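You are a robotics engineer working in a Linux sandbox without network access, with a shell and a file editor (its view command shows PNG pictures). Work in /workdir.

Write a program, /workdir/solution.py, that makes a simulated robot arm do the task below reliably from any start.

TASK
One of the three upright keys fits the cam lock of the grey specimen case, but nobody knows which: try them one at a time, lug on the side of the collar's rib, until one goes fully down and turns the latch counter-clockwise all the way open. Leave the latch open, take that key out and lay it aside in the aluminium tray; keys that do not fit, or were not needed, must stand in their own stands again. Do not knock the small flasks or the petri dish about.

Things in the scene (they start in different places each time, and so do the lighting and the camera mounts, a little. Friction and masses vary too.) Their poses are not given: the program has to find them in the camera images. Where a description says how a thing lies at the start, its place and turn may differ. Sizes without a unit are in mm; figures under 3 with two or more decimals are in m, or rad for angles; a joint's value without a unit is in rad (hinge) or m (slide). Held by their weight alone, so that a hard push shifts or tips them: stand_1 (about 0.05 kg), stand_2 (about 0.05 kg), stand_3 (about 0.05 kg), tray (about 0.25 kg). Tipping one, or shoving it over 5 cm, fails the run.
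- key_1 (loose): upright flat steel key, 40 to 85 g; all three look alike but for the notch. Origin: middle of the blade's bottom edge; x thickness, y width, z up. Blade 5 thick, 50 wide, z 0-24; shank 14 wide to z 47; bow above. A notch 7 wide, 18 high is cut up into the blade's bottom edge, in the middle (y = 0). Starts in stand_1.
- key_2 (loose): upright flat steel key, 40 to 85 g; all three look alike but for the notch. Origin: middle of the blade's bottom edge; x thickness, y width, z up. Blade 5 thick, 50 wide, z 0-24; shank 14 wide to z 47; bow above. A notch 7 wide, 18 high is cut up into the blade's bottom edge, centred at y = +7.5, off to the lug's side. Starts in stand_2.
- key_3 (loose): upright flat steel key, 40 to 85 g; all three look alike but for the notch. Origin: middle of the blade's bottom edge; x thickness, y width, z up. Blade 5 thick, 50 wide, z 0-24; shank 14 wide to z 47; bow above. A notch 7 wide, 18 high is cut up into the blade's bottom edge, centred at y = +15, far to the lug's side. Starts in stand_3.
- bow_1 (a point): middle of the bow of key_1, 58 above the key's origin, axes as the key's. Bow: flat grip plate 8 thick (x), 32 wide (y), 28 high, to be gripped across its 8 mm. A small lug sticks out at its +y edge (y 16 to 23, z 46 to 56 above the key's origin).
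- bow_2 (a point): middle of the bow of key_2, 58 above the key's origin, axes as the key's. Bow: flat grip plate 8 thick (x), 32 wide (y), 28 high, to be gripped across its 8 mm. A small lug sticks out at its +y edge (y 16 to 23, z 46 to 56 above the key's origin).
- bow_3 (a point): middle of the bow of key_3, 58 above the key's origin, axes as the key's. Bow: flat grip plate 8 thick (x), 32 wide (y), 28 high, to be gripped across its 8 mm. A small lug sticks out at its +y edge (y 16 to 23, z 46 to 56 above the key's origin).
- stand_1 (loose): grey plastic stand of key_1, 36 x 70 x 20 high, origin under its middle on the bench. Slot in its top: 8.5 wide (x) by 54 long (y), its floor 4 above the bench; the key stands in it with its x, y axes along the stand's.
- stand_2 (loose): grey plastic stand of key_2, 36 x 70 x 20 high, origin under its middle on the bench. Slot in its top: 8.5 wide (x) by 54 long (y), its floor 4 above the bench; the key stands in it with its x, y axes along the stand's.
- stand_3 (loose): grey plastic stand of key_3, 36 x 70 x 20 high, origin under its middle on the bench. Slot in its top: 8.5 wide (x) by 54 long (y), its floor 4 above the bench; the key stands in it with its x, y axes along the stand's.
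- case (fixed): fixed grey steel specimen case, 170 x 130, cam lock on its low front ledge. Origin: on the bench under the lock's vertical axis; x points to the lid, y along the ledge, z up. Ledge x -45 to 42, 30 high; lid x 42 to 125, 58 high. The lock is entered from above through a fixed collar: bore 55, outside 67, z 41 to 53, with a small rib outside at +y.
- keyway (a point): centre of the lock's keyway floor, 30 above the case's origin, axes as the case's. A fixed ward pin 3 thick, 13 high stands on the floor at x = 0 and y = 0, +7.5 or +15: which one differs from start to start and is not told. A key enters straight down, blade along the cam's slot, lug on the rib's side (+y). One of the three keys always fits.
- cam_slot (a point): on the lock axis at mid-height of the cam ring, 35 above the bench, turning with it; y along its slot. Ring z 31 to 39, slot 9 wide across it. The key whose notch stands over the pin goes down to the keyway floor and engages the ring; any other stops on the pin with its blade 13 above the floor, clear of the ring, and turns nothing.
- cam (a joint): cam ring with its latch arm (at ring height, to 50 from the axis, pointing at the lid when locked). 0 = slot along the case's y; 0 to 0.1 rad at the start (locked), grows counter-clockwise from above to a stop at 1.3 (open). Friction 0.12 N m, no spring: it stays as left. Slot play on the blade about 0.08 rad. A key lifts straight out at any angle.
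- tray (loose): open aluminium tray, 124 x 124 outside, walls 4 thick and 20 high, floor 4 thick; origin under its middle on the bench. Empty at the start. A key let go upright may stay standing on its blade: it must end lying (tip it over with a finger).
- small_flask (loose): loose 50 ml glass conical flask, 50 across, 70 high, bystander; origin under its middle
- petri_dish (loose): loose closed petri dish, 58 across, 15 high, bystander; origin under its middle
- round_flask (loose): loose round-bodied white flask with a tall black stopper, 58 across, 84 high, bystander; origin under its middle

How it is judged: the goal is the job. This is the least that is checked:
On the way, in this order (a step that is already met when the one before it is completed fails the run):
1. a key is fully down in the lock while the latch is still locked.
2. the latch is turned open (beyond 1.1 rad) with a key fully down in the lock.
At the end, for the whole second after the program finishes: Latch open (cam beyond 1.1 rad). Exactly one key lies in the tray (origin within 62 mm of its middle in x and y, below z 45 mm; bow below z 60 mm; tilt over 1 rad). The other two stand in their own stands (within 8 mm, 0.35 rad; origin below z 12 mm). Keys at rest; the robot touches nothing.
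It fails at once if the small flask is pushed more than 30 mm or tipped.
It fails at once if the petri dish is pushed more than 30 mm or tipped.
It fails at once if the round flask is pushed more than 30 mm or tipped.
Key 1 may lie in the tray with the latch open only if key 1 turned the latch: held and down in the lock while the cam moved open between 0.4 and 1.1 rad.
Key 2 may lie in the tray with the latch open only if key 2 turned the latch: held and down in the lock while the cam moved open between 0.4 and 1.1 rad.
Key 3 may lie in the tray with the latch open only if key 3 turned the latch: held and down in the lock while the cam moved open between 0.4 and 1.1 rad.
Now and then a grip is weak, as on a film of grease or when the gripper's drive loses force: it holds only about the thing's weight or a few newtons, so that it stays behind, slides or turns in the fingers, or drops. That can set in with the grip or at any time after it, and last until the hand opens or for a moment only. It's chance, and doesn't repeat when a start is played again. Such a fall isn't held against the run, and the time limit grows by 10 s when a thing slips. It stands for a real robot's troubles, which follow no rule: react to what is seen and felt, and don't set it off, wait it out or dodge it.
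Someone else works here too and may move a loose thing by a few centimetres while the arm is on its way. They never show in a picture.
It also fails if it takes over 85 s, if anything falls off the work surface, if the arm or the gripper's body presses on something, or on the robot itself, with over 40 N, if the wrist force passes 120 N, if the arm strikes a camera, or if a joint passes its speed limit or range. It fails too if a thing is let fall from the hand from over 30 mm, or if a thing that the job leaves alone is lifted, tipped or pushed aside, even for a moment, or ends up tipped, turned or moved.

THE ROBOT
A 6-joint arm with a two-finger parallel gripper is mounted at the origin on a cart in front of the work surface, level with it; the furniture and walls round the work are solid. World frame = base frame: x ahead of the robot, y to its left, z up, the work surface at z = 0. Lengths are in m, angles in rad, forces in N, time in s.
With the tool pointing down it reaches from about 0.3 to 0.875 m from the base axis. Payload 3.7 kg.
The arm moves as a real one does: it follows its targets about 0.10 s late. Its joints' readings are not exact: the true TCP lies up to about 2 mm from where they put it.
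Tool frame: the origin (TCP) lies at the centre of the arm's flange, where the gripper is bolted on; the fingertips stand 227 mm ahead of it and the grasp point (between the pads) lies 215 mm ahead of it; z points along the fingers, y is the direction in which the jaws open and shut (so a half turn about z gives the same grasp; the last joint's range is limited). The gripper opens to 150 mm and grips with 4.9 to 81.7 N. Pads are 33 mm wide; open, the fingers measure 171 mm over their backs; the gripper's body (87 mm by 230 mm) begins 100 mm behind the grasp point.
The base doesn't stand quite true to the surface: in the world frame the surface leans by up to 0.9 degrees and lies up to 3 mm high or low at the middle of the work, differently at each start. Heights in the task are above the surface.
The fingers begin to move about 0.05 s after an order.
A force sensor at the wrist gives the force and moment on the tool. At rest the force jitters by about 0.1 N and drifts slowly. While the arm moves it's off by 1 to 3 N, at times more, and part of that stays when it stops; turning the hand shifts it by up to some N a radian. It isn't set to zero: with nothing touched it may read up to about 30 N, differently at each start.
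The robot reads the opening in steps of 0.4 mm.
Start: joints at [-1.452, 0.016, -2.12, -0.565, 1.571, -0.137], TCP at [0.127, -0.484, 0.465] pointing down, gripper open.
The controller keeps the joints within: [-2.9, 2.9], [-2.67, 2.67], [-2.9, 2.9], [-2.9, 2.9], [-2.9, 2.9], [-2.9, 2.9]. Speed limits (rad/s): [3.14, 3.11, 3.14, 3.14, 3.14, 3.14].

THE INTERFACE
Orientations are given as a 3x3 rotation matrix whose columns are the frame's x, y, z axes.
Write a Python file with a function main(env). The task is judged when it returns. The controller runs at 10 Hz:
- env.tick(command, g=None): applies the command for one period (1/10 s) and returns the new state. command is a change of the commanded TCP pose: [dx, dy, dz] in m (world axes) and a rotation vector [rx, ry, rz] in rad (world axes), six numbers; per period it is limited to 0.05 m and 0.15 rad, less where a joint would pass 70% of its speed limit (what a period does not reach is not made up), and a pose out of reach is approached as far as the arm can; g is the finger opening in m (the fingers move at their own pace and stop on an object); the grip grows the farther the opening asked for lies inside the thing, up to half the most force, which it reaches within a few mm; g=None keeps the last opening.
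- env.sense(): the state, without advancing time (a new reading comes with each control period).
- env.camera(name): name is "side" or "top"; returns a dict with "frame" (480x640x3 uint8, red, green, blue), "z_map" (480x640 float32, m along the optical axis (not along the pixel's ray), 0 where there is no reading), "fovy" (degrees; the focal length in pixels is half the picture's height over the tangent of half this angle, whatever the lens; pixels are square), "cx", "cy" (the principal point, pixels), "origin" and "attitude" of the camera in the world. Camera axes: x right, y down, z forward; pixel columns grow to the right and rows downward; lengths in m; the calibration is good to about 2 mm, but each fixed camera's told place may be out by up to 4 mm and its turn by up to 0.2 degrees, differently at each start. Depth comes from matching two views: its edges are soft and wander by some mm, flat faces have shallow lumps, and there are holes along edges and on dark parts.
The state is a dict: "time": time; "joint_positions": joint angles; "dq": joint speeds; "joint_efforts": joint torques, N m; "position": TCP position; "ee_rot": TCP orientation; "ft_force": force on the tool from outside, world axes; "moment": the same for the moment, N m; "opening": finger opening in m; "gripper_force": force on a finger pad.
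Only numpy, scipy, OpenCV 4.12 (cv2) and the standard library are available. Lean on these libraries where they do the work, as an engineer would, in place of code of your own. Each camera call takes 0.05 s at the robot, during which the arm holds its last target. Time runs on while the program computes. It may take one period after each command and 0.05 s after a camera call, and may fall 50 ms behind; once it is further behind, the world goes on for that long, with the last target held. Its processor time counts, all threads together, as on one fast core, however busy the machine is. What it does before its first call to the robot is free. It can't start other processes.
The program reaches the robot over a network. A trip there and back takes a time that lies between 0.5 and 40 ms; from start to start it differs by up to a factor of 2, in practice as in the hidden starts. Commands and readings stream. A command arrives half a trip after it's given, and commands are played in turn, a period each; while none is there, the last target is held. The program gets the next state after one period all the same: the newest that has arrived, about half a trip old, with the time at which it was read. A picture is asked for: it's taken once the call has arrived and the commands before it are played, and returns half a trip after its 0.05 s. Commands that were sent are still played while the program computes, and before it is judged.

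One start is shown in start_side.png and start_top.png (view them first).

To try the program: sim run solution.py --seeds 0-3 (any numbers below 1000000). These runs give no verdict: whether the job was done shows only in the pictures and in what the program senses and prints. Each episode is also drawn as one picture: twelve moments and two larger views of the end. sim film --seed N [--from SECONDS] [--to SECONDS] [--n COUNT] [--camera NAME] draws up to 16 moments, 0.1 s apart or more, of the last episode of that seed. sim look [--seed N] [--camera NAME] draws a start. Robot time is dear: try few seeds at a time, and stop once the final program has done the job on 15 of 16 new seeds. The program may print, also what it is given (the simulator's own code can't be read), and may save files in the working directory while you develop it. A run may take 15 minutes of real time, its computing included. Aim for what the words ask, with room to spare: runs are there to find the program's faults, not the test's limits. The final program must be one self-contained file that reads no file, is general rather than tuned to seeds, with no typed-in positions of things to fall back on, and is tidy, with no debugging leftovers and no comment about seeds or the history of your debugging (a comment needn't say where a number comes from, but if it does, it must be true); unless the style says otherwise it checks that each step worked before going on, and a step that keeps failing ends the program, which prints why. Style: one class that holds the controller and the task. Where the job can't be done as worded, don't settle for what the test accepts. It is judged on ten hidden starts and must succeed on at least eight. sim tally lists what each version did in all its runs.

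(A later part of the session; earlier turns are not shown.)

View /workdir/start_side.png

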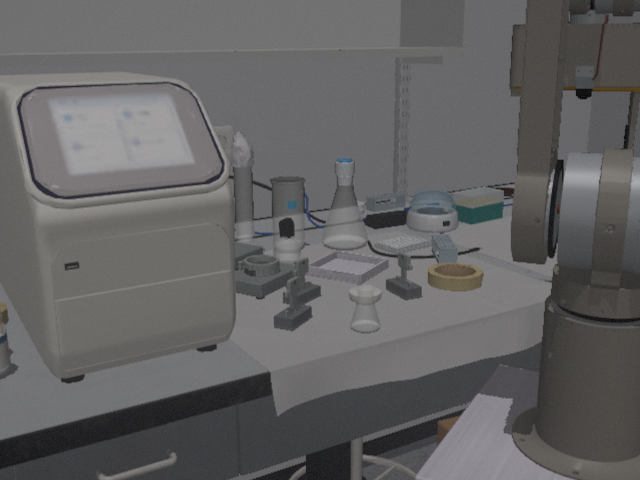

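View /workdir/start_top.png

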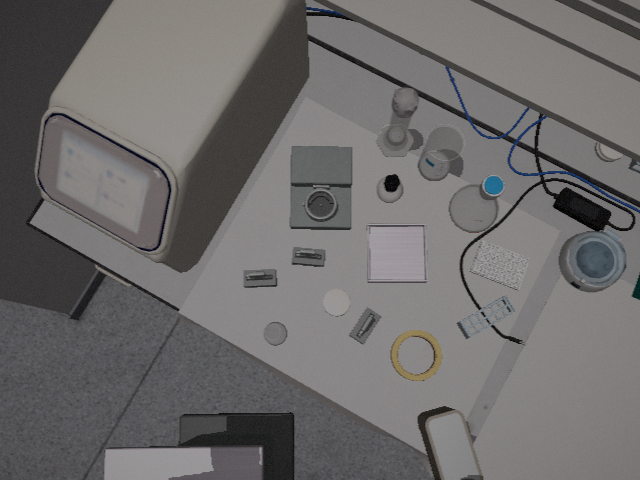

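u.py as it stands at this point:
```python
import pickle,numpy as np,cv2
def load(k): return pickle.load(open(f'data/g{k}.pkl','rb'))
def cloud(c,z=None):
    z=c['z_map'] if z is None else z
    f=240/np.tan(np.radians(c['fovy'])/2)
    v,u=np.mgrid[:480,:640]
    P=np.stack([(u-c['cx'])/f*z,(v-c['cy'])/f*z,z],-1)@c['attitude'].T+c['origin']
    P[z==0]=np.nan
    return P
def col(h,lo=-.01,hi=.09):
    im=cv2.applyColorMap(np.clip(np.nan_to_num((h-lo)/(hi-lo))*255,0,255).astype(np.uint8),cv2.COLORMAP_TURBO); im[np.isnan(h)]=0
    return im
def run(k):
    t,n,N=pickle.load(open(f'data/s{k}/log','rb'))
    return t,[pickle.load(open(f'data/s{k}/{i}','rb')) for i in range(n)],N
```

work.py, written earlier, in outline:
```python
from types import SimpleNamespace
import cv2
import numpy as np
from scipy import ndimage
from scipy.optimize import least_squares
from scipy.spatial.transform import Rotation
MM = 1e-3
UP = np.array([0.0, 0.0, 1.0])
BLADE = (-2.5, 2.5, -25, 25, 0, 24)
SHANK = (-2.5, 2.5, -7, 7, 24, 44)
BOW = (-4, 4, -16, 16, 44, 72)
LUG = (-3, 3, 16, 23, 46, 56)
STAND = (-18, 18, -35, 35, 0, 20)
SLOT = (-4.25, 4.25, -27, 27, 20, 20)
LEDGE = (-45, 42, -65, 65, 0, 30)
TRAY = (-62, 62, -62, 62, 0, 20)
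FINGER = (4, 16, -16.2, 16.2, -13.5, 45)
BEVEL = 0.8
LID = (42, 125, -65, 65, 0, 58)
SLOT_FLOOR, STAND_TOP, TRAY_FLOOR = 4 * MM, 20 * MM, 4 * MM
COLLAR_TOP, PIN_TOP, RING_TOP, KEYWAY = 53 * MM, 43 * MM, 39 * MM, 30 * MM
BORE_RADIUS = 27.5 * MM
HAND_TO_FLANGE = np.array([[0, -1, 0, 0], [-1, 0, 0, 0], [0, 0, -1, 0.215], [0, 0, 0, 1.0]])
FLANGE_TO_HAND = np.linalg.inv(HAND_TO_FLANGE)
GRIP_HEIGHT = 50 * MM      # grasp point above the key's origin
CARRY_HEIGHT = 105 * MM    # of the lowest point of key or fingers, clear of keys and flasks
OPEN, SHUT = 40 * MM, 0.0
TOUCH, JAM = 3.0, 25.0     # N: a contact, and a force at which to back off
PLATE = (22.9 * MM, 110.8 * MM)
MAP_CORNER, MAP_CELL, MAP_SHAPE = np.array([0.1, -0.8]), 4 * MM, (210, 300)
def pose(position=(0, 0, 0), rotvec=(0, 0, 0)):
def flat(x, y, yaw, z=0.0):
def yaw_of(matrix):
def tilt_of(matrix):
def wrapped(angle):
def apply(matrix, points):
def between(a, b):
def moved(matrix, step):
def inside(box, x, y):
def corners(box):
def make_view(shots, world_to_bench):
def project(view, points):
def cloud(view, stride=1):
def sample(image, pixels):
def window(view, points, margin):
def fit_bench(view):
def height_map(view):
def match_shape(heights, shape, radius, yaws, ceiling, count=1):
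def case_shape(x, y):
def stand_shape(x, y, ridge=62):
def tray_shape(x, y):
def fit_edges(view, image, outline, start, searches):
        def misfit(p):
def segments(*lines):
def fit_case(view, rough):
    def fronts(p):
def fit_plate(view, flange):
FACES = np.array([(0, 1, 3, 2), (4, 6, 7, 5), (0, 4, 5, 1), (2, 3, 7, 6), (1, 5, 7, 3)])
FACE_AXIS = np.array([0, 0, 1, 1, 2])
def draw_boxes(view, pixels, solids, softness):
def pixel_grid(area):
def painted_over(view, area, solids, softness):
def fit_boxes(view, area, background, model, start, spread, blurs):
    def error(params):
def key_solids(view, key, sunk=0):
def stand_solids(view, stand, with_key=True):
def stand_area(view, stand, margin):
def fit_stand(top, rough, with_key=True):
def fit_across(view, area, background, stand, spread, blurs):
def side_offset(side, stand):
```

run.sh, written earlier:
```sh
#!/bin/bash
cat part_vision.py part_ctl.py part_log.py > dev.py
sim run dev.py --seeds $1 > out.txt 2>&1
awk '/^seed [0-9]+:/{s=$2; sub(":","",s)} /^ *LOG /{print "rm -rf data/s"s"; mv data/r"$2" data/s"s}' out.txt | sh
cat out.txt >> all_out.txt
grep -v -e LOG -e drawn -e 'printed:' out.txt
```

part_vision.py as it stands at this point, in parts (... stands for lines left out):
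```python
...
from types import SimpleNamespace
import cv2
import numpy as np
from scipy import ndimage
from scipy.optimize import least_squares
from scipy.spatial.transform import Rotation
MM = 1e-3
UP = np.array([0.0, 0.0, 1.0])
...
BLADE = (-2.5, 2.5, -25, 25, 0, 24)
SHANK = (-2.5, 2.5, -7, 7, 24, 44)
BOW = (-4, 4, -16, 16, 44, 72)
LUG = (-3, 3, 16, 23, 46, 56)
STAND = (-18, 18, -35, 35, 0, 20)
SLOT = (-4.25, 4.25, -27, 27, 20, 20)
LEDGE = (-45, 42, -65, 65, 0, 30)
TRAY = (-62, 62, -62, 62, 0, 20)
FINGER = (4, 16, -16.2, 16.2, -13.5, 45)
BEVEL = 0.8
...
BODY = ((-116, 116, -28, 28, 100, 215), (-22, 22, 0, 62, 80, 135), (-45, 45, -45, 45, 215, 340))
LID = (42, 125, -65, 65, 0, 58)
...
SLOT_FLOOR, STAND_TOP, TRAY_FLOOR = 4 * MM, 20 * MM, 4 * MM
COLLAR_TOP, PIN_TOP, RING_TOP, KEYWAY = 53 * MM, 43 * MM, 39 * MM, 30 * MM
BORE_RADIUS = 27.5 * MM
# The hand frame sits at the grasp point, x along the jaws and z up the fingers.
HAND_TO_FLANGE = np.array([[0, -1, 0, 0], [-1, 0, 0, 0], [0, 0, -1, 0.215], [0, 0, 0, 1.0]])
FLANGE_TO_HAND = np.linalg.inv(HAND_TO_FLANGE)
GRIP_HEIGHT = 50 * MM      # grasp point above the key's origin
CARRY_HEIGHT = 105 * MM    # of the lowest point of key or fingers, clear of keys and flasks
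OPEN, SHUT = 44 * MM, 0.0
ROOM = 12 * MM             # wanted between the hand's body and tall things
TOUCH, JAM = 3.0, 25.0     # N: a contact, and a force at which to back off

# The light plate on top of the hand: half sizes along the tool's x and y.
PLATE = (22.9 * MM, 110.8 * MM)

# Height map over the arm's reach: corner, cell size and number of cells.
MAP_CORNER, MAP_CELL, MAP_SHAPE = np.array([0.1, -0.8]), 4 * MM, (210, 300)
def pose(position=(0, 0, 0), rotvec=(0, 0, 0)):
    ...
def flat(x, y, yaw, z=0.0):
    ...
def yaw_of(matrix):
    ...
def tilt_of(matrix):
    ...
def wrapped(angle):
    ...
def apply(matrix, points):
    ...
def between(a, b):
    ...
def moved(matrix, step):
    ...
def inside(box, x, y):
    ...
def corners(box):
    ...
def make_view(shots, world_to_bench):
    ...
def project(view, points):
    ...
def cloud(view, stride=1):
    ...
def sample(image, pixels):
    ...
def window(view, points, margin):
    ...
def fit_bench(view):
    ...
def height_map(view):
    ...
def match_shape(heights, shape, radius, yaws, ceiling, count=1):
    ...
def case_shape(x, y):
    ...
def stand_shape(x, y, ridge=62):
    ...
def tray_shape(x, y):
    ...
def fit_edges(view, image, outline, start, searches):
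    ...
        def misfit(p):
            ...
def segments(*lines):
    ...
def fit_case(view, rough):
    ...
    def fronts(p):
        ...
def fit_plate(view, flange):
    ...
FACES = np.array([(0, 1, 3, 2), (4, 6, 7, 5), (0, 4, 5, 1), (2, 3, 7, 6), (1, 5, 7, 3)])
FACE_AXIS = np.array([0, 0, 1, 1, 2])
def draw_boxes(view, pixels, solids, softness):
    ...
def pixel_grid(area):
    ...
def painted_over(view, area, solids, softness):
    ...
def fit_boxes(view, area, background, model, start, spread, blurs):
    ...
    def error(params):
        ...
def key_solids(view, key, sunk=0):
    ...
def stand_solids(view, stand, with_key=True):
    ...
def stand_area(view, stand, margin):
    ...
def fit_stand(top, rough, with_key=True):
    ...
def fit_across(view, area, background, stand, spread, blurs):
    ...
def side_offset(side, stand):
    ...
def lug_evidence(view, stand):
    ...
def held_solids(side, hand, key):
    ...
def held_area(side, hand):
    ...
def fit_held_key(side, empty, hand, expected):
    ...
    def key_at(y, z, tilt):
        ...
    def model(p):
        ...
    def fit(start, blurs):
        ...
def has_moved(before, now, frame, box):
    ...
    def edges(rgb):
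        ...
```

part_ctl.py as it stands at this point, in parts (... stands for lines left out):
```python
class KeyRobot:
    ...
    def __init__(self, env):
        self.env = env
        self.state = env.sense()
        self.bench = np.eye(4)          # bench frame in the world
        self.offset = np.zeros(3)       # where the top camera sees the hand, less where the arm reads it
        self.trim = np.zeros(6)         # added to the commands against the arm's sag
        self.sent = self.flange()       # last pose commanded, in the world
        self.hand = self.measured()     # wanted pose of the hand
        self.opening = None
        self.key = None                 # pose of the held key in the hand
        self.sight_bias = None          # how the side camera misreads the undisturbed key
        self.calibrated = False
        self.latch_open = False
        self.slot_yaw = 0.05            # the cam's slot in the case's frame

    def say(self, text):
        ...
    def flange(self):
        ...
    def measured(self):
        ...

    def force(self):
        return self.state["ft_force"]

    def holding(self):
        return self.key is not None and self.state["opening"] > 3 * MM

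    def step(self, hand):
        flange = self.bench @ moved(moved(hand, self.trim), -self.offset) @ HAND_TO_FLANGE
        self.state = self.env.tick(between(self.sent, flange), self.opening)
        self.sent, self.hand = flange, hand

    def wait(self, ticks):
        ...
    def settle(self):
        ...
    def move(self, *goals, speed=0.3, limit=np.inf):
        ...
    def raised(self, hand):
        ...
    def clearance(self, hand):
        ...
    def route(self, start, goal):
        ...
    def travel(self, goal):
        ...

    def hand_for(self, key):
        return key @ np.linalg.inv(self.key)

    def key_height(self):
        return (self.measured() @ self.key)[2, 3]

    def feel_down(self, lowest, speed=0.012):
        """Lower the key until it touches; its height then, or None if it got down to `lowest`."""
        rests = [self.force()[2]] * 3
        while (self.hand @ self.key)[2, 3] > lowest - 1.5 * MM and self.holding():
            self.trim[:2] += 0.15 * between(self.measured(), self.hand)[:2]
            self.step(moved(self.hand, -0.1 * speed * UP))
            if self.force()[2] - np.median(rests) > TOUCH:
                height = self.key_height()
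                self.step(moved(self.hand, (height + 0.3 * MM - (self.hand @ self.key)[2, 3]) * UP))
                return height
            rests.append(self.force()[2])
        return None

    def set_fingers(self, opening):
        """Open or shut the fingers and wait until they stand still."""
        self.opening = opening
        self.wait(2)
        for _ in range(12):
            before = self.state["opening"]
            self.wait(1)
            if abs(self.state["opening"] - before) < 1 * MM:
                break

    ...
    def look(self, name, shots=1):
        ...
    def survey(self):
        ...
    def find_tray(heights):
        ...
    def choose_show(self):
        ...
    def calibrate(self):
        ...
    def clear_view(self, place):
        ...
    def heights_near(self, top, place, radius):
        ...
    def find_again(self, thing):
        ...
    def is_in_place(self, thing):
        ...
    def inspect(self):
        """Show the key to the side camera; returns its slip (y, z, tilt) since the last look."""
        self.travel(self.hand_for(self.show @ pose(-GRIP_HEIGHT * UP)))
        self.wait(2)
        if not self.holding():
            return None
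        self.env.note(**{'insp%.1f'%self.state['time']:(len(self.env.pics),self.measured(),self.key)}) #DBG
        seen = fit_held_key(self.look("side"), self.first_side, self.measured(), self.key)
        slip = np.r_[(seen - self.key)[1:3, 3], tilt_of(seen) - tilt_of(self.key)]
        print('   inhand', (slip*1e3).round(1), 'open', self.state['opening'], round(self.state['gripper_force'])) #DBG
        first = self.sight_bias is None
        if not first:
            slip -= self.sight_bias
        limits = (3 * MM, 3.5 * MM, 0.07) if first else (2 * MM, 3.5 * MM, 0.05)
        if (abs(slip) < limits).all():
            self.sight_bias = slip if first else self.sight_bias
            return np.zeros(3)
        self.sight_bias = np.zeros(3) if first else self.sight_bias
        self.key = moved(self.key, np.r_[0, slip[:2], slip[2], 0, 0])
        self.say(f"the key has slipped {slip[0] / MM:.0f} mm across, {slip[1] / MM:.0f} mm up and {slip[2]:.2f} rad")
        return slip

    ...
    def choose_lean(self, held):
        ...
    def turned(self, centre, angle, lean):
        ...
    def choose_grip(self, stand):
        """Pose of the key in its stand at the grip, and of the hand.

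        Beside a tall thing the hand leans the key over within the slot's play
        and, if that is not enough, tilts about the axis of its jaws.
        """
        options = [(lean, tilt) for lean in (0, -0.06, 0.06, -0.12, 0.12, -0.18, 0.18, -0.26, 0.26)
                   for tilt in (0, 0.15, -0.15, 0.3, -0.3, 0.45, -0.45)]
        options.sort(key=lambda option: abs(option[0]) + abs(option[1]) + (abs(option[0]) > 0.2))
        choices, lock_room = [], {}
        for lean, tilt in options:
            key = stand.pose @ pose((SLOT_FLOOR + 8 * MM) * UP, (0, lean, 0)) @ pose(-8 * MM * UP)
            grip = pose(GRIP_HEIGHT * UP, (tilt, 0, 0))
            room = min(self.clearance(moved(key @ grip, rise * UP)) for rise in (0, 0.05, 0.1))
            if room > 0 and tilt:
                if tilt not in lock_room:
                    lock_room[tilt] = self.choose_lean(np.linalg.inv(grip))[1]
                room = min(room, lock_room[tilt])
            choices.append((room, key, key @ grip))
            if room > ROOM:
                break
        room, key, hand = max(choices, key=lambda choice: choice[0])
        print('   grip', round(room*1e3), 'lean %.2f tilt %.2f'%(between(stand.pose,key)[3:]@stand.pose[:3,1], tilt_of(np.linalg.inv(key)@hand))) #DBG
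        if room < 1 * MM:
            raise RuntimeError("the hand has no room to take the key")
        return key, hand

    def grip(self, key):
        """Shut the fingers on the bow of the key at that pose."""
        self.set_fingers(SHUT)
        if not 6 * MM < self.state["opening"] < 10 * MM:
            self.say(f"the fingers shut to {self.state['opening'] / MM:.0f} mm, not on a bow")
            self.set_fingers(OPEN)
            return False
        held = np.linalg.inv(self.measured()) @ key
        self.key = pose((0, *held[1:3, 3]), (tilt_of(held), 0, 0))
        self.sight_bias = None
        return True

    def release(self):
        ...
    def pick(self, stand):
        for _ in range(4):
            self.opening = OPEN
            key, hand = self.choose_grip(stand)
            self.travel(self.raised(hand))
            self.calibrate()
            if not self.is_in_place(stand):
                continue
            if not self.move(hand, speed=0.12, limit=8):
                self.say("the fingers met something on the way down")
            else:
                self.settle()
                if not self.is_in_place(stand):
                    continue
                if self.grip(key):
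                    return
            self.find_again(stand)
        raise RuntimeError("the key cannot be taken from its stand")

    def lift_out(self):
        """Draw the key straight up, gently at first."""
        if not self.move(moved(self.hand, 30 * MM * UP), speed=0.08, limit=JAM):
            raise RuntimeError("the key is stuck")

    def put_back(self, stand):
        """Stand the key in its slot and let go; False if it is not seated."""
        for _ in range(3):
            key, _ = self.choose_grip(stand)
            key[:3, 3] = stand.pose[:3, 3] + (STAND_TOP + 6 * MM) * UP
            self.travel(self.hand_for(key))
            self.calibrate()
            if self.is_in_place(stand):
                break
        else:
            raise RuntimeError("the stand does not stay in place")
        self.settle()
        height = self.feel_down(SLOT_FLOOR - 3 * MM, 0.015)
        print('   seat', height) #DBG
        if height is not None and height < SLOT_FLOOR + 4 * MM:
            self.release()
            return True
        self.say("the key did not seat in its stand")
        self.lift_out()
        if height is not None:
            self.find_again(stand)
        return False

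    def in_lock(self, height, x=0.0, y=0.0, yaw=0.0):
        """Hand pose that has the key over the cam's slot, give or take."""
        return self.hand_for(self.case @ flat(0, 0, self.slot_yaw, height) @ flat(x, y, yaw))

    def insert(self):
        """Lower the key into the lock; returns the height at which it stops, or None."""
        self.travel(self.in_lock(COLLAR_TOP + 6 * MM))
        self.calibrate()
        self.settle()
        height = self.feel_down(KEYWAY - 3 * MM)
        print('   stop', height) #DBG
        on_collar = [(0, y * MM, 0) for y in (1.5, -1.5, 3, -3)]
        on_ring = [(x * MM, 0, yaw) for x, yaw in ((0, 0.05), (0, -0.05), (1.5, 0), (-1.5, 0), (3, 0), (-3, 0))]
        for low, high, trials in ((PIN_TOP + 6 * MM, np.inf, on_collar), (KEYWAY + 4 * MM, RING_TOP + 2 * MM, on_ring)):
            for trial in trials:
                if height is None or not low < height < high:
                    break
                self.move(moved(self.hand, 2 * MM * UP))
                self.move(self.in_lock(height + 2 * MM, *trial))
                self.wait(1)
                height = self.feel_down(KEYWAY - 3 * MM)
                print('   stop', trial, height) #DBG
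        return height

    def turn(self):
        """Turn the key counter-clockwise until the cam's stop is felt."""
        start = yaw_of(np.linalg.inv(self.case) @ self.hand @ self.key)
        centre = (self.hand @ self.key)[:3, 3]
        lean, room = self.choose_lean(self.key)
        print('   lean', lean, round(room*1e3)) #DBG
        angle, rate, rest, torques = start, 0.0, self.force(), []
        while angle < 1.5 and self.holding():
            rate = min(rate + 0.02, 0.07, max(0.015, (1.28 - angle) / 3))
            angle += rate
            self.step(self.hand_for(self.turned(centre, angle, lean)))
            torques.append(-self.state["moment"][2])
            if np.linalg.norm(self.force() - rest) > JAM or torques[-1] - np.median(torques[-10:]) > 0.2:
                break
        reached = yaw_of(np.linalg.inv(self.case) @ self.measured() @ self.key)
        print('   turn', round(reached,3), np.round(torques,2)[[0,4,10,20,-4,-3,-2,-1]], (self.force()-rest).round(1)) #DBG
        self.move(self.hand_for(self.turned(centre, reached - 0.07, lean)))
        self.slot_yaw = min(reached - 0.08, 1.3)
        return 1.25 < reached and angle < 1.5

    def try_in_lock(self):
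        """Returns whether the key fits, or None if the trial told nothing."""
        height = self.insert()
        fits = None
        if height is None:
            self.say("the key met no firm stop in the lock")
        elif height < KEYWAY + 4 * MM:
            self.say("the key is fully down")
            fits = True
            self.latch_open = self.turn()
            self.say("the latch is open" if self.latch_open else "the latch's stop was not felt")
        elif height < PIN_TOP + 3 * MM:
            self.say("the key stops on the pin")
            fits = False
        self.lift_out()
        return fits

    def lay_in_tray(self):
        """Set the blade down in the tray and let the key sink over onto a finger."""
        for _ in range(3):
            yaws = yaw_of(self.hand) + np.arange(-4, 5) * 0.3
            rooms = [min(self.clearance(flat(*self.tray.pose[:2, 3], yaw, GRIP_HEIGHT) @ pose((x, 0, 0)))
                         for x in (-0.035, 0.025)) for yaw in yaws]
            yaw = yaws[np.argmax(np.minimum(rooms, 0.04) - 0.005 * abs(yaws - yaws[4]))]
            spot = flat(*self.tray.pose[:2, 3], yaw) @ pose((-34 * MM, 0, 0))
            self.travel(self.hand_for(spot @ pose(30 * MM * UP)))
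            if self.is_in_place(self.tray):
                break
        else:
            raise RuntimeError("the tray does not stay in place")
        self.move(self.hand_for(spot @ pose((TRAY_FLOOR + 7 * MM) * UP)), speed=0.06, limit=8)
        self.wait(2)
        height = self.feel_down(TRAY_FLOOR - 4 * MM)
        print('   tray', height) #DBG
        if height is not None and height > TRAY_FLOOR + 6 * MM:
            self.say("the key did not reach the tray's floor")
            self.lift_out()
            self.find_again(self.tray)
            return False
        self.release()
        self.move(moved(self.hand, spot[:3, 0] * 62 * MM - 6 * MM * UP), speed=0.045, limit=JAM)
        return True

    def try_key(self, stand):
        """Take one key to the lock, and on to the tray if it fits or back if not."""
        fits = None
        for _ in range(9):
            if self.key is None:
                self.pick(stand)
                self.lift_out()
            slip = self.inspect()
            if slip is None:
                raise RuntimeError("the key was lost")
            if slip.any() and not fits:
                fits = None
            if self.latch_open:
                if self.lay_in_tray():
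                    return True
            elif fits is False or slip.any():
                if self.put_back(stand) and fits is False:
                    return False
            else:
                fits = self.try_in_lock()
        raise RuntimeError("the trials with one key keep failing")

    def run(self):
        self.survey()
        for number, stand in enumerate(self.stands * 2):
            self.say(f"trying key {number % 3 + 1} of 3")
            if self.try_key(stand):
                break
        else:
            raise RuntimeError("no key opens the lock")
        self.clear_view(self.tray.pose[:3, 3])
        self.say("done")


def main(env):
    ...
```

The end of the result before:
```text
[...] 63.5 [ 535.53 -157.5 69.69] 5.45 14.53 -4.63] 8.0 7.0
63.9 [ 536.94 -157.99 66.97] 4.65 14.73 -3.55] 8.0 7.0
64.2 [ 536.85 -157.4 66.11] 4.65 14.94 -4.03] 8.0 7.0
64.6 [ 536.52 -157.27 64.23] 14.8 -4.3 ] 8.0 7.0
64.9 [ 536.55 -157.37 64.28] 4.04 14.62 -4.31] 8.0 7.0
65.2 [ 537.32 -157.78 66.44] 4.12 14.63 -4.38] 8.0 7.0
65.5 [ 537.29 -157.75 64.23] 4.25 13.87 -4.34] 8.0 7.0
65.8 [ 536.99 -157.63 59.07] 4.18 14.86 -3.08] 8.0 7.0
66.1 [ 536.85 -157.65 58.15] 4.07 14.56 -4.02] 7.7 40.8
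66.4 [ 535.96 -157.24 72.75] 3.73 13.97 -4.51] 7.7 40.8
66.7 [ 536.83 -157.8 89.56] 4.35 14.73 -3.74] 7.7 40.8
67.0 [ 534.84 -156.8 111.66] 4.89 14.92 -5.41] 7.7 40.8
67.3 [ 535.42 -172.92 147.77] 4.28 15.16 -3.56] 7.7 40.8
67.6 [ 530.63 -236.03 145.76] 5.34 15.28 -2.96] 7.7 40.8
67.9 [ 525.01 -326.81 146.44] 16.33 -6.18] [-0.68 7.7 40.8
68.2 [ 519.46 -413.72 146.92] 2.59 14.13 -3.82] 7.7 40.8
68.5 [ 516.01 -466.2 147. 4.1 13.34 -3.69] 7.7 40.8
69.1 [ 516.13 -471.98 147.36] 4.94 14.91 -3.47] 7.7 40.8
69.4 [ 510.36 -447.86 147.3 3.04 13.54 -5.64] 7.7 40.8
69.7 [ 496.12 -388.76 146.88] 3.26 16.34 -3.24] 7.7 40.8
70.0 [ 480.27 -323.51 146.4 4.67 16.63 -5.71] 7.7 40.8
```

```bash
cd /workdir; cat part_vision.py part_ctl.py > work.py; cat > t10.py <<'E'
from u import *
import work,io,contextlib
from work import *
np.set_printoptions(precision=2,suppress=True,linewidth=200)
class E:
    def __init__(s,p): s.p=list(p); s.pics=[]; s.s=p[0][2]
    def sense(s): return s.s
    def camera(s,n): return s.p.pop(0)[1]
    def note(s,**k): pass
for k in [0]+list(range(4,16)):
    try: t,p,N=run(k)
    except Exception as e: print(k,e); continue
    r=KeyRobot(E(p[:5]))
    with contextlib.redirect_stdout(io.StringIO()): r.survey()
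    r.choose_grip(r.stands[2]); out=[]
    last=[x for x in p if x[0]=='side'][-1]; v=make_view([last[1]],np.linalg.inv(r.bench)); v.camera[:3,3]-=r.side_error
    for view in (r.first_side,v):
        P=cloud(view); out.append([int(((np.linalg.norm(P[:,:2]-s.pose[:2,3],axis=1)<.03)&(P[:,2]>.042)&(P[:,2]<.085)).sum()) for s in r.stands])
    print(k,out)
E
python3 t10.py
```

```text
   grip 12 lean -0.18 tilt 0.30
0 [[235, 95, 101], [213, 90, 0]]
   grip 45 lean 0.00 tilt 0.00
4 [[81, 94, 165], [72, 80, 0]]
   grip 28 lean 0.00 tilt 0.00
5 [[44, 123, 149], [33, 116, 0]]
   grip 13 lean -0.12 tilt 0.15
6 [[136, 166, 190], [125, 0, 171]]
   grip 16 lean 0.00 tilt 0.15
7 [[87, 138, 273], [94, 0, 265]]
   grip 16 lean 0.00 tilt 0.15
8 [[148, 46, 278], [0, 49, 262]]
   grip 5 lean -0.26 tilt 0.45
9 [[119, 191, 95], [112, 0, 75]]
   grip 15 lean -0.18 tilt 0.30
10 [[41, 141, 73], [0, 119, 67]]
   grip 100 lean 0.00 tilt 0.00
11 [[196, 261, 52], [199, 247, 0]]
   grip 16 lean -0.18 tilt -0.00
12 [[182, 194, 73], [186, 154, 0]]
   grip 59 lean 0.00 tilt 0.00
13 [[141, 49, 297], [141, 0, 262]]
   grip 73 lean 0.00 tilt 0.00
14 [[176, 172, 127], [0, 167, 109]]
   grip 14 lean 0.00 tilt 0.00
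15 [[57, 54, 88], [43, 59, 0]]
```

```bash
cd /workdir; python3 - <<'E'
s=open('part_vision.py').read()
s=s.replace("TOUCH, JAM = 3.0, 25.0     # N: a contact, and a force at which to back off","""NUDGE, TOUCH, JAM = 0.65, 3.0, 25.0   # N: a key sliding in a weak grip, a firm contact, a collision
FIRM_GRIP = 25.0           # N on a pad""")
open('part_vision.py','w').write(s)
s=open('part_ctl.py').read()
def cut(a,b,new):
    global s
    i=s.index(a); j=s.index(b,i); s=s[:i]+new+s[j:]
s=s.replace('''    def step(self''','''    def grip_is_weak(self):
        return self.yielded or self.state["gripper_force"] < FIRM_GRIP

    def step(self''')
s=s.replace('''        self.sight_bias = None          #''','''        self.yielded = False            # whether it was felt to slide in this grip
        self.sight_bias = None          #''')
cut("    def feel_down","    def set_fingers",'''    def feel_down(self, lowest):
        """Lower the key until it touches; its height then, or None if nothing is felt above `lowest`.

        In a weak grip the force stays small and the key slides up between the pads instead.
        """
        free, pushes, first = [self.force()[2]] * 3, [], None
        while self.holding() and (pushes or (self.hand @ self.key)[2, 3] > lowest - 1.5 * MM):
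            self.trim[:2] += 0.15 * between(self.measured(), self.hand)[:2]
            self.step(moved(self.hand, (-0.5 if pushes else -1.2) * MM * UP))
            height, push = self.key_height(), self.force()[2] - np.median(free[-12:])
            first = first if pushes else height
            pushes.append(push)
            if push > TOUCH:
                first = min(first, height + 1 * MM)
            elif np.mean(pushes) < NUDGE or max(pushes[-2:]) < NUDGE / 2:
                free.append(self.force()[2])
                pushes = []
                continue
            elif len(pushes) < 7:
                continue
            else:
                self.say("the key gives way in the fingers")
                self.yielded = True
                self.key = moved(self.key, self.hand[2, :3] * (first - height))
            print('   pushes', np.round(pushes,1)) #DBG
            self.step(moved(self.hand, (self.measured() - self.hand)[2, 3] * UP + 0.8 * MM * UP))
            return first
        return None

''')
cut("    def grip(self","    def pick(",'''    def shut(self):
        """Shut the fingers on a bow, and again if the grip is weak."""
        for _ in range(3):
            self.yielded = False
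            self.set_fingers(SHUT)
            if not 6 * MM < self.state["opening"] < 10 * MM:
                self.say(f"the fingers shut to {self.state['opening'] / MM:.0f} mm, not on a bow")
                return False
            if not self.grip_is_weak():
                return True
            self.say("the grip is weak")
            self.set_fingers(OPEN / 2)
        raise RuntimeError("the gripper keeps gripping weakly")

    def regrip(self):
        """Renew the grip on a key that stands on a floor."""
        self.say("gripping the key anew")
        self.set_fingers(OPEN / 2)
        self.shut()

    def grip(self, key):
        """Take hold of the key at that pose, with the fingers already round its bow."""
        if not self.shut():
            self.set_fingers(OPEN)
            return False
        held = np.linalg.inv(self.measured()) @ key
        self.key = pose((0, *held[1:3, 3]), (tilt_of(held), 0, 0))
        self.sight_bias = None
        return True

    def release(self):
        self.set_fingers(OPEN * 0.65)
        self.key = None

    def lift_out(self, on_floor=False):
        """Draw the key up out of a slot; one that stood on a floor is set back if the grip fails."""
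        start = self.hand @ self.key
        for _ in range(2):
            if not self.move(moved(self.hand, 10 * MM * UP), speed=0.05, limit=JAM):
                raise RuntimeError("the key is stuck")
            if not (on_floor and self.holding() and self.grip_is_weak()):
                break
            self.say("the grip has gone weak")
            self.move(self.hand_for(start), speed=0.02, limit=8)
            self.wait(1)
            self.regrip()
        if not self.move(moved(self.hand, 20 * MM * UP), speed=0.15, limit=JAM):
            raise RuntimeError("the key is stuck")

''')
s=s.replace('''                if self.grip(key):
                    return
''','''                if self.grip(key):
                    self.lift_out(on_floor=True)
                    return
''')
cut("    def lift_out(self):","    def put_back",'''    def pick_from_lock(self, bow, fits):
        """Take a key that was left standing or leaning in the lock."""
        slot = self.case @ flat(0, 0, self.slot_yaw)
        across = np.clip(apply(np.linalg.inv(slot), bow)[1], -15 * MM, 15 * MM)
        key = slot @ pose(KEYWAY * UP if fits else (0, across, RING_TOP))
        if fits:
            key = self.turned(key[:3, 3], self.slot_yaw, self.choose_lean(pose(-GRIP_HEIGHT * UP))[0])
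        self.opening = 1.8 * OPEN
        self.travel(self.raised(key))
        self.calibrate()
        if self.move(key @ pose(GRIP_HEIGHT * UP), speed=0.06, limit=8):
            self.settle()
            if self.grip(key):
                self.lift_out(on_floor=fits)

    def recover(self, stand, fits):
        """Look for a key that has left the fingers, and take it again."""
        self.say("the key has left the fingers")
        self.key = None
        if bow_near(self.clear_view(stand.pose[:3, 3]), stand.pose, SLOT_FLOOR) is not None:
            self.find_again(stand)
            return
        bow = bow_near(self.clear_view(self.case[:3, 3]), self.case, KEYWAY)
        if bow is None:
            raise RuntimeError("the key has fallen over, and a lying key cannot be stood up again")
        self.pick_from_lock(bow, fits)

''')
cut("        height = self.feel_down(SLOT_FLOOR","    def in_lock",'''        height = self.feel_down(SLOT_FLOOR - 3 * MM)
        print('   seat', height) #DBG
        if height is not None and height > SLOT_FLOOR + 6 * MM:
            self.say("the key did not go into its slot")
            self.lift_out()
            self.find_again(stand)
        if not self.holding() or self.key_height() > SLOT_FLOOR + 8 * MM:
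            return False
        self.release()
        self.move(self.raised(self.hand))
        if bow_near(self.look("side"), stand.pose, SLOT_FLOOR) is None:
            self.recover(stand, False)
        return self.key is None

''')
s=s.replace("RING_TOP + 2 * MM, on_ring","RING_TOP + 1.6 * MM, on_ring")
s=s.replace("((0, 0.05), (0, -0.05), (1.5, 0), (-1.5, 0), (3, 0), (-3, 0))","((1.3, 0.04), (-1.3, 0.04), (-1.3, -0.04), (1.3, -0.04), (3, 0), (-3, 0))")
cut("        angle, rate, rest, torques","    def try_in_lock",'''        angle, rate, rest, torques, stopped = start, 0.0, self.force(), [], False
        regrips = 0
        while angle < 1.5 and self.holding() and not stopped:
            if self.grip_is_weak() and regrips < 2:
                self.regrip()
                regrips, rate = regrips + 1, 0.0
            rate = min(rate + 0.02, 0.07, max(0.015, (1.28 - angle) / 3))
            angle += rate
            self.step(self.hand_for(self.turned(centre, angle, lean)))
            # The sensor's zero drifts as the hand turns, so the stop is a sudden rise.
            torques.append(-self.state["moment"][2])
            rise = torques[-1] - np.median(torques[-8:])
            stopped = rise > (0.2 if angle > 1.25 else 0.8) or np.linalg.norm(self.force() - rest) > JAM
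        reached = yaw_of(np.linalg.inv(self.case) @ self.measured() @ self.key)
        print('   turn', round(reached,3), np.round(torques[-4:],2), (self.force()-rest).round(1)) #DBG
        self.slot_yaw = np.clip(reached - 0.08, self.slot_yaw, 1.3)
        self.move(self.hand_for(self.turned(centre, self.slot_yaw + 0.02, lean)))
        return stopped and reached > 1.25

''')
s=s.replace('''            fits = False
        self.lift_out()''','''            fits = False
        self.lift_out(on_floor=fits)''').replace("PIN_TOP + 3 * MM:","PIN_TOP + 4 * MM:")
cut("    def try_key","    def run",'''    def try_key(self, stand):
        """Take one key to the lock, and on to the tray if it fits or back if not."""
        fits = None
        for _ in range(10):
            if self.key is None:
                self.pick(stand)
            slip = self.inspect()
            if slip is None:
                self.recover(stand, fits)
                continue
            if fits is False and slip[1] < -3 * MM:
                fits = None     # it hung lower than was thought, so it may have gone deeper
            if self.latch_open:
                if self.lay_in_tray():
                    return True
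            elif fits is False or slip.any() or self.grip_is_weak():
                if self.put_back(stand) and fits is False:
                    return False
            else:
                fits = self.try_in_lock()
        raise RuntimeError("the trials with one key keep failing")

''')
s=s.replace('''        self.clear_view(self.tray.pose[:3, 3])
        self.say("done")''','''        self.check_tray()
        self.say("done")''')
s=s.replace('''    def try_key(''','''    def check_tray(self):
        """See that the key lies in the tray, and tip it over if it stands."""
        for _ in range(3):
            top = self.clear_view(self.tray.pose[:3, 3])
            points = cloud(top)
            local = apply(np.linalg.inv(self.tray.pose), points)
            within = abs(local[:, :2]).max(1) < 54 * MM
            high = points[within & (points[:, 2] > 40 * MM)]
            if len(high) < 10:
                grey = sample(top.rgb.mean(2), project(top, points[within])[None])[0]
                print('   traycheck', (abs(grey / np.median(grey) - 1) > 0.06).mean()) #DBG
                if (abs(grey / np.median(grey) - 1) > 0.06).mean() < 0.03:
                    raise RuntimeError("the key is not to be seen in the tray")
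                return
            self.say("the key still stands in the tray")
            bow = high[:, :2].mean(0)
            normal = np.linalg.svd(high[:, :2] - bow, full_matrices=False)[2][1]
            normal *= np.sign(normal @ (self.tray.pose[:2, 3] - bow)) or 1
            yaw = wrapped(2 * np.arctan2(normal[1], normal[0])) / 2
            self.opening = SHUT
            self.travel(flat(*bow - 0.03 * normal, yaw, 0.065))
            self.move(moved(self.hand, np.r_[0.04 * normal, 0]), speed=0.05, limit=8)
        raise RuntimeError("the key does not lie down in the tray")

    def try_key(''')
s=s.replace("0.45, -0.45)]","0.45, -0.45, 0.6, -0.6)]")
s=s.replace('''        if height is not None and height > TRAY_FLOOR + 6 * MM:''','''        if not self.holding():
            self.key = None
            return True
        if height is not None and height > TRAY_FLOOR + 8 * MM:''')
open('part_ctl.py','w').write(s)
E
cat >> part_vision.py <<'E'


def bow_near(view, place, floor):
    """Middle of what stands as high as a key's bow over a place, or None."""
    points = cloud(view)
    near = np.linalg.norm(points[:, :2] - place[:2, 3], axis=1) < 30 * MM
    bow = points[near & (points[:, 2] > floor + 38 * MM) & (points[:, 2] < floor + 95 * MM)]
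    return bow.mean(0) if len(bow) >= 12 else None
E
./run.sh 12,13,16-21 | grep -v -e plate -e 'grip 100' -e trying
```

```text
seed 12: ran (67.91 s, 1.77 s of it while the program computed)
  peaks (forces smoothed over 0.04 s; joint_speed as a share of its limit): {'wrist_N': 12.08, 'joint_speed': 0.4}
       lug -0.39 89 [ 0.461 -0.292]
       lug 0.45 56 [ 0.546 -0.154]
       lug -0.15 100 [ 0.534 -0.291]
       clear [100, 100, -7] 64 show [ 0.47 -0.28  0.16]
       inhand [-0.8 -0.2 -1.1] open 0.00766 41
       pushes [4.8]
       stop 0.04214605437326895
     12.6 s  the key stops on the pin
       inhand [-1.1  0.4 -1.6] open 0.00766 41
       pushes [9.3]
       seat 0.003941319466892759
       inhand [-0.7 -0.2 -0.5] open 0.00766 41
       pushes [5.]
       stop 0.042415452537932115
     31.2 s  the key stops on the pin
       inhand [-0.6  0.1  4. ] open 0.00766 41
       pushes [8.2]
       seat 0.003961257253329027
       grip 16 lean -0.18 tilt -0.00
       inhand [-0.2  0.3  5.2] open 0.00766 41
       pushes [6.2]
       stop 0.02943137529367989
     52.3 s  the key is fully down
       lean 0 64
       turn 1.404 [-0.14 -0.12 -0.1   0.27] [ 0.3 -7.4 -4.4]
     55.9 s  the latch is open
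       inhand [-0.3  0.1 -2.7] open 0.00766 41
       pushes [7.2]
       tray 0.0039800005870449726
       traycheck 0.09066147859922179
     66.5 s  done
seed 13: ran (57.34 s, 1.32 s of it while the program computed)
  peaks (forces smoothed over 0.04 s; joint_speed as a share of its limit): {'wrist_N': 15.59, 'joint_speed': 0.45}; upsets: ['tray was moved 32 mm at 2.4 s']
       lug -0.33 104 [ 0.424 -0.11 ]
       lug 1.0 10 [ 0.427 -0.229]
       lug 0.3 24 [ 0.349 -0.267]
       clear [100, 100, 59] 19 show [ 0.5  -0.22  0.16]
       inhand [ 1.3 -1.1 27.8] open 0.00766 41
       pushes [3.4]
       stop 0.04241418503683699
     13.2 s  the key stops on the pin
       inhand [ 0.9 -1.1 22. ] open 0.00766 41
       pushes [12.9]
       seat 0.003933979980907165
       inhand [ 0.9 -1.5 13.3] open 0.00766 41
       pushes [4.8]
       stop 0.03790578149284858
       pushes [5.7]
       stop (0.0013000000000000002, 0, 0.04) 0.038184639130230735
       pushes [5.2]
       stop (-0.0013000000000000002, 0, 0.04) 0.037945288486873
       pushes [6.9]
       stop (-0.0013000000000000002, 0, -0.04) 0.029379604006981544
     37.7 s  the key is fully down
       lean 0 19
       turn 1.396 [0.71 0.73 0.73 1.02] [-1.5 -5.4 -1.8]
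     41.3 s  the latch is open
       inhand [ 0.6 -1.7 10.6] open 0.00766 41
     46.9 s  the tray seems to have been moved
     48.7 s  found it 34 mm from where it was
       pushes [7.8]
       tray 0.003462790641192433
       traycheck 0.2564575645756458
     55.9 s  done
seed 16: ran (51.13 s, 1.7 s of it while the program computed)
  peaks (forces smoothed over 0.04 s; joint_speed as a share of its limit): {'wrist_N': 11.76, 'joint_speed': 0.45}; upsets: ['tray was moved 20 mm at 4.3 s']
       lug -0.38 83 [ 0.311 -0.339]
       lug 1.04 44 [ 0.441 -0.318]
       lug -0.4 102 [ 0.441 -0.198]
       clear [100, 100, 100] 24 show [ 0.48 -0.27  0.16]
       inhand [ 0.3 -0.6  4.9] open 0.00766 41
       pushes [4.9]
       stop 0.04274457021073511
     12.5 s  the key stops on the pin
       inhand [ 0.1 -0.   0.7] open 0.00766 41
       pushes [8.9]
       seat 0.003947468766057387
       inhand [ 1.6 -0.7 10.5] open 0.00766 41
       pushes [6.9]
       stop 0.03005310526287564
     35.1 s  the key is fully down
       lean 0 24
       turn 1.406 [0.   0.03 0.21 0.64] [  7.   -3.9 -13.2]
     38.7 s  the latch is open
       inhand [ 1.8 -0.  -0.5] open 0.00766 41
       pushes [6.9]
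       tray 0.003697133638038752
       traycheck 0.31296513905209555
     49.7 s  done
seed 17: ran (69.77 s, 2.13 s of it while the program computed)
  peaks (forces smoothed over 0.04 s; joint_speed as a share of its limit): {'wrist_N': 12.76, 'joint_speed': 0.44}
       lug 0.17 23 [ 0.356 -0.267]
       lug -0.58 97 [ 0.442 -0.262]
       lug 0.42 38 [ 0.466 -0.046]
       clear [100, 100, -28] 12 show [ 0.46 -0.23  0.16]
       inhand [ 0.1  1.5 11.3] open 0.00766 41
       pushes [5.9]
       stop 0.04260619492914646
     12.5 s  the key stops on the pin
       inhand [-0.   1.4 12.8] open 0.00766 41
       pushes [8.7]
       seat 0.0039523242117922505
       inhand [ 0.3  1.2 -1.4] open 0.00766 41
       pushes [4.5]
       stop 0.042671723230417895
     31.5 s  the key stops on the pin
       inhand [ 0.1  0.9 15.5] open 0.00766 41
       pushes [7.8]
       seat 0.003959333862113293
       grip 6 lean -0.26 tilt 0.60
       inhand [ 2.2 -2.1 12.6] open 0.00766 41
       pushes [2.  7.8]
       stop 0.03152860032499109
     53.1 s  the key is fully down
       lean -0.03 17
       turn 1.405 [-1.1  -1.09 -1.02 -0.71] [-0.8 -6.2 -3.5]
     56.7 s  the latch is open
       inhand [ 1.9 -1.6 11.5] open 0.00766 41
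       pushes [1.4 5.8]
       tray 0.005667256474109976
       traycheck 0.2698064987221614
     68.3 s  done
seed 18: ran (33.33 s, 1.43 s of it while the program computed)
  peaks (forces smoothed over 0.04 s; joint_speed as a share of its limit): {'wrist_N': 3.51, 'joint_speed': 0.49}; upsets: ['tray was moved 35 mm at 2.7 s']
       lug 0.82 6 [ 0.314 -0.334]
       lug -0.05 46 [ 0.466 -0.099]
       lug -0.24 74 [ 0.443 -0.213]
       clear [100, 100, 20] 32 show [ 0.46 -0.22  0.16]
       inhand [-0.9 -0.2  0.5] open 0.008043 26
       pushes [3.]
       stop 0.029384066173352534
     14.6 s  the key is fully down
       lean 0 32
       turn 1.405 [-0.09 -0.1  -0.01  0.26] [-2.7 -2.5 -3.3]
     18.2 s  the latch is open
       inhand [-0.9  2.3 -2.3] open 0.008043 26
     23.2 s  the tray seems to have been moved
     25.1 s  found it 32 mm from where it was
       pushes [3.1]
       tray 0.00217278804426118
       traycheck 0.24336973478939158
     32.0 s  done
seed 19: ran (68.13 s, 1.92 s of it while the program computed)
  peaks (forces smoothed over 0.04 s; joint_speed as a share of its limit): {'wrist_N': 21.56, 'joint_speed': 0.45}
       lug -0.68 49 [ 0.473 -0.172]
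       lug 0.76 31 [ 0.495 -0.313]
       lug -0.51 72 [ 0.432 -0.105]
       clear [100, 94, 54] 9 show [ 0.49 -0.18  0.16]
       inhand [-0.8  0.1  6.9] open 0.00766 41
       pushes [4.7]
       stop 0.042516293144665186
     13.4 s  the key stops on the pin
       inhand [-0.9 -0.3  2.9] open 0.00766 41
       pushes [9.5]
       seat 0.003958314572769239
       grip 92 lean 0.00 tilt 0.00
       inhand [-0.8 -0.4  2.3] open 0.00766 41
       pushes [4.8]
       stop 0.042576316833490266
     34.0 s  the key stops on the pin
       inhand [-0.9 -0.3  3.6] open 0.00766 41
       grip 92 lean 0.00 tilt 0.00
       pushes [ 0.7 13.1]
       seat 0.003984428536626845
       grip 54 lean 0.00 tilt 0.00
       inhand [-1.  -0.8 -0.7] open 0.00766 41
       pushes [6.9]
       stop 0.029768561539366585
     52.2 s  the key is fully down
       lean -0.03 15
       turn 1.404 [0.05 0.06 0.09 0.44] [-7.4 -0.8  7.2]
     55.8 s  the latch is open
       inhand [-1.  -0.8 -2. ] open 0.00766 41
       pushes [8.4]
       tray 0.004094591095625669
       traycheck 0.2529704867765427
     66.7 s  done
seed 20: ran (53.83 s, 1.66 s of it while the program computed)
  peaks (forces smoothed over 0.04 s; joint_speed as a share of its limit): {'wrist_N': 15.32, 'joint_speed': 0.42}; upsets: ['tray was moved 26 mm at 19.6 s']
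       lug -0.46 54 [ 0.322 -0.278]
       lug 0.73 27 [ 0.422 -0.229]
       lug 0.57 32 [ 0.422 -0.086]
       clear [100, 100, -14] 13 show [ 0.47 -0.24  0.16]
       inhand [ 1.5  1.1 16.6] open 0.00766 41
       pushes [6.5]
       stop 0.043084763625609646
     12.4 s  the key stops on the pin
       inhand [ 1.4  0.  19.9] open 0.00766 41
       pushes [12.3]
       seat 0.003933036585766124
       inhand [ 0.6  1.8 16.7] open 0.00766 41
       pushes [6.3]
       stop 0.030161044434788918
     34.2 s  the key is fully down
       lean 0 13
       turn 1.405 [-0.11 -0.15  0.07  0.46] [ 2.8  2.5 -9.6]
     37.8 s  the latch is open
       inhand [ 0.8  1.5 14.3] open 0.00766 41
     43.5 s  the tray seems to have been moved
     45.4 s  found it 26 mm from where it was
       pushes [8.3]
       tray 0.003300427179367474
       traycheck 0.2869070208728653
     52.5 s  done
seed 21: ran (29.56 s, 1.23 s of it while the program computed)
  peaks (forces smoothed over 0.04 s; joint_speed as a share of its limit): {'wrist_N': 8.22, 'joint_speed': 0.4}
       lug -0.43 71 [ 0.44 -0.1 ]
       lug -0.17 74 [ 0.381 -0.2  ]
       lug -0.37 48 [ 0.482 -0.256]
       clear [100, 100, 47] 80 show [ 0.46 -0.24  0.16]
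       inhand [-0.6  0.5  0.8] open 0.00766 41
       pushes [4.8]
       stop 0.02933907412651697
     13.4 s  the key is fully down
       lean 0 80
       turn 1.404 [-0.05 -0.05  0.06  0.46] [-3.6 -6.2 -9.2]
     17.0 s  the latch is open
       inhand [-0.8  1.1 -3.9] open 0.00766 41
       pushes [6.4]
       tray 0.003988317105092669
       traycheck 0.25850606179116153
     28.2 s  done
8 run
```

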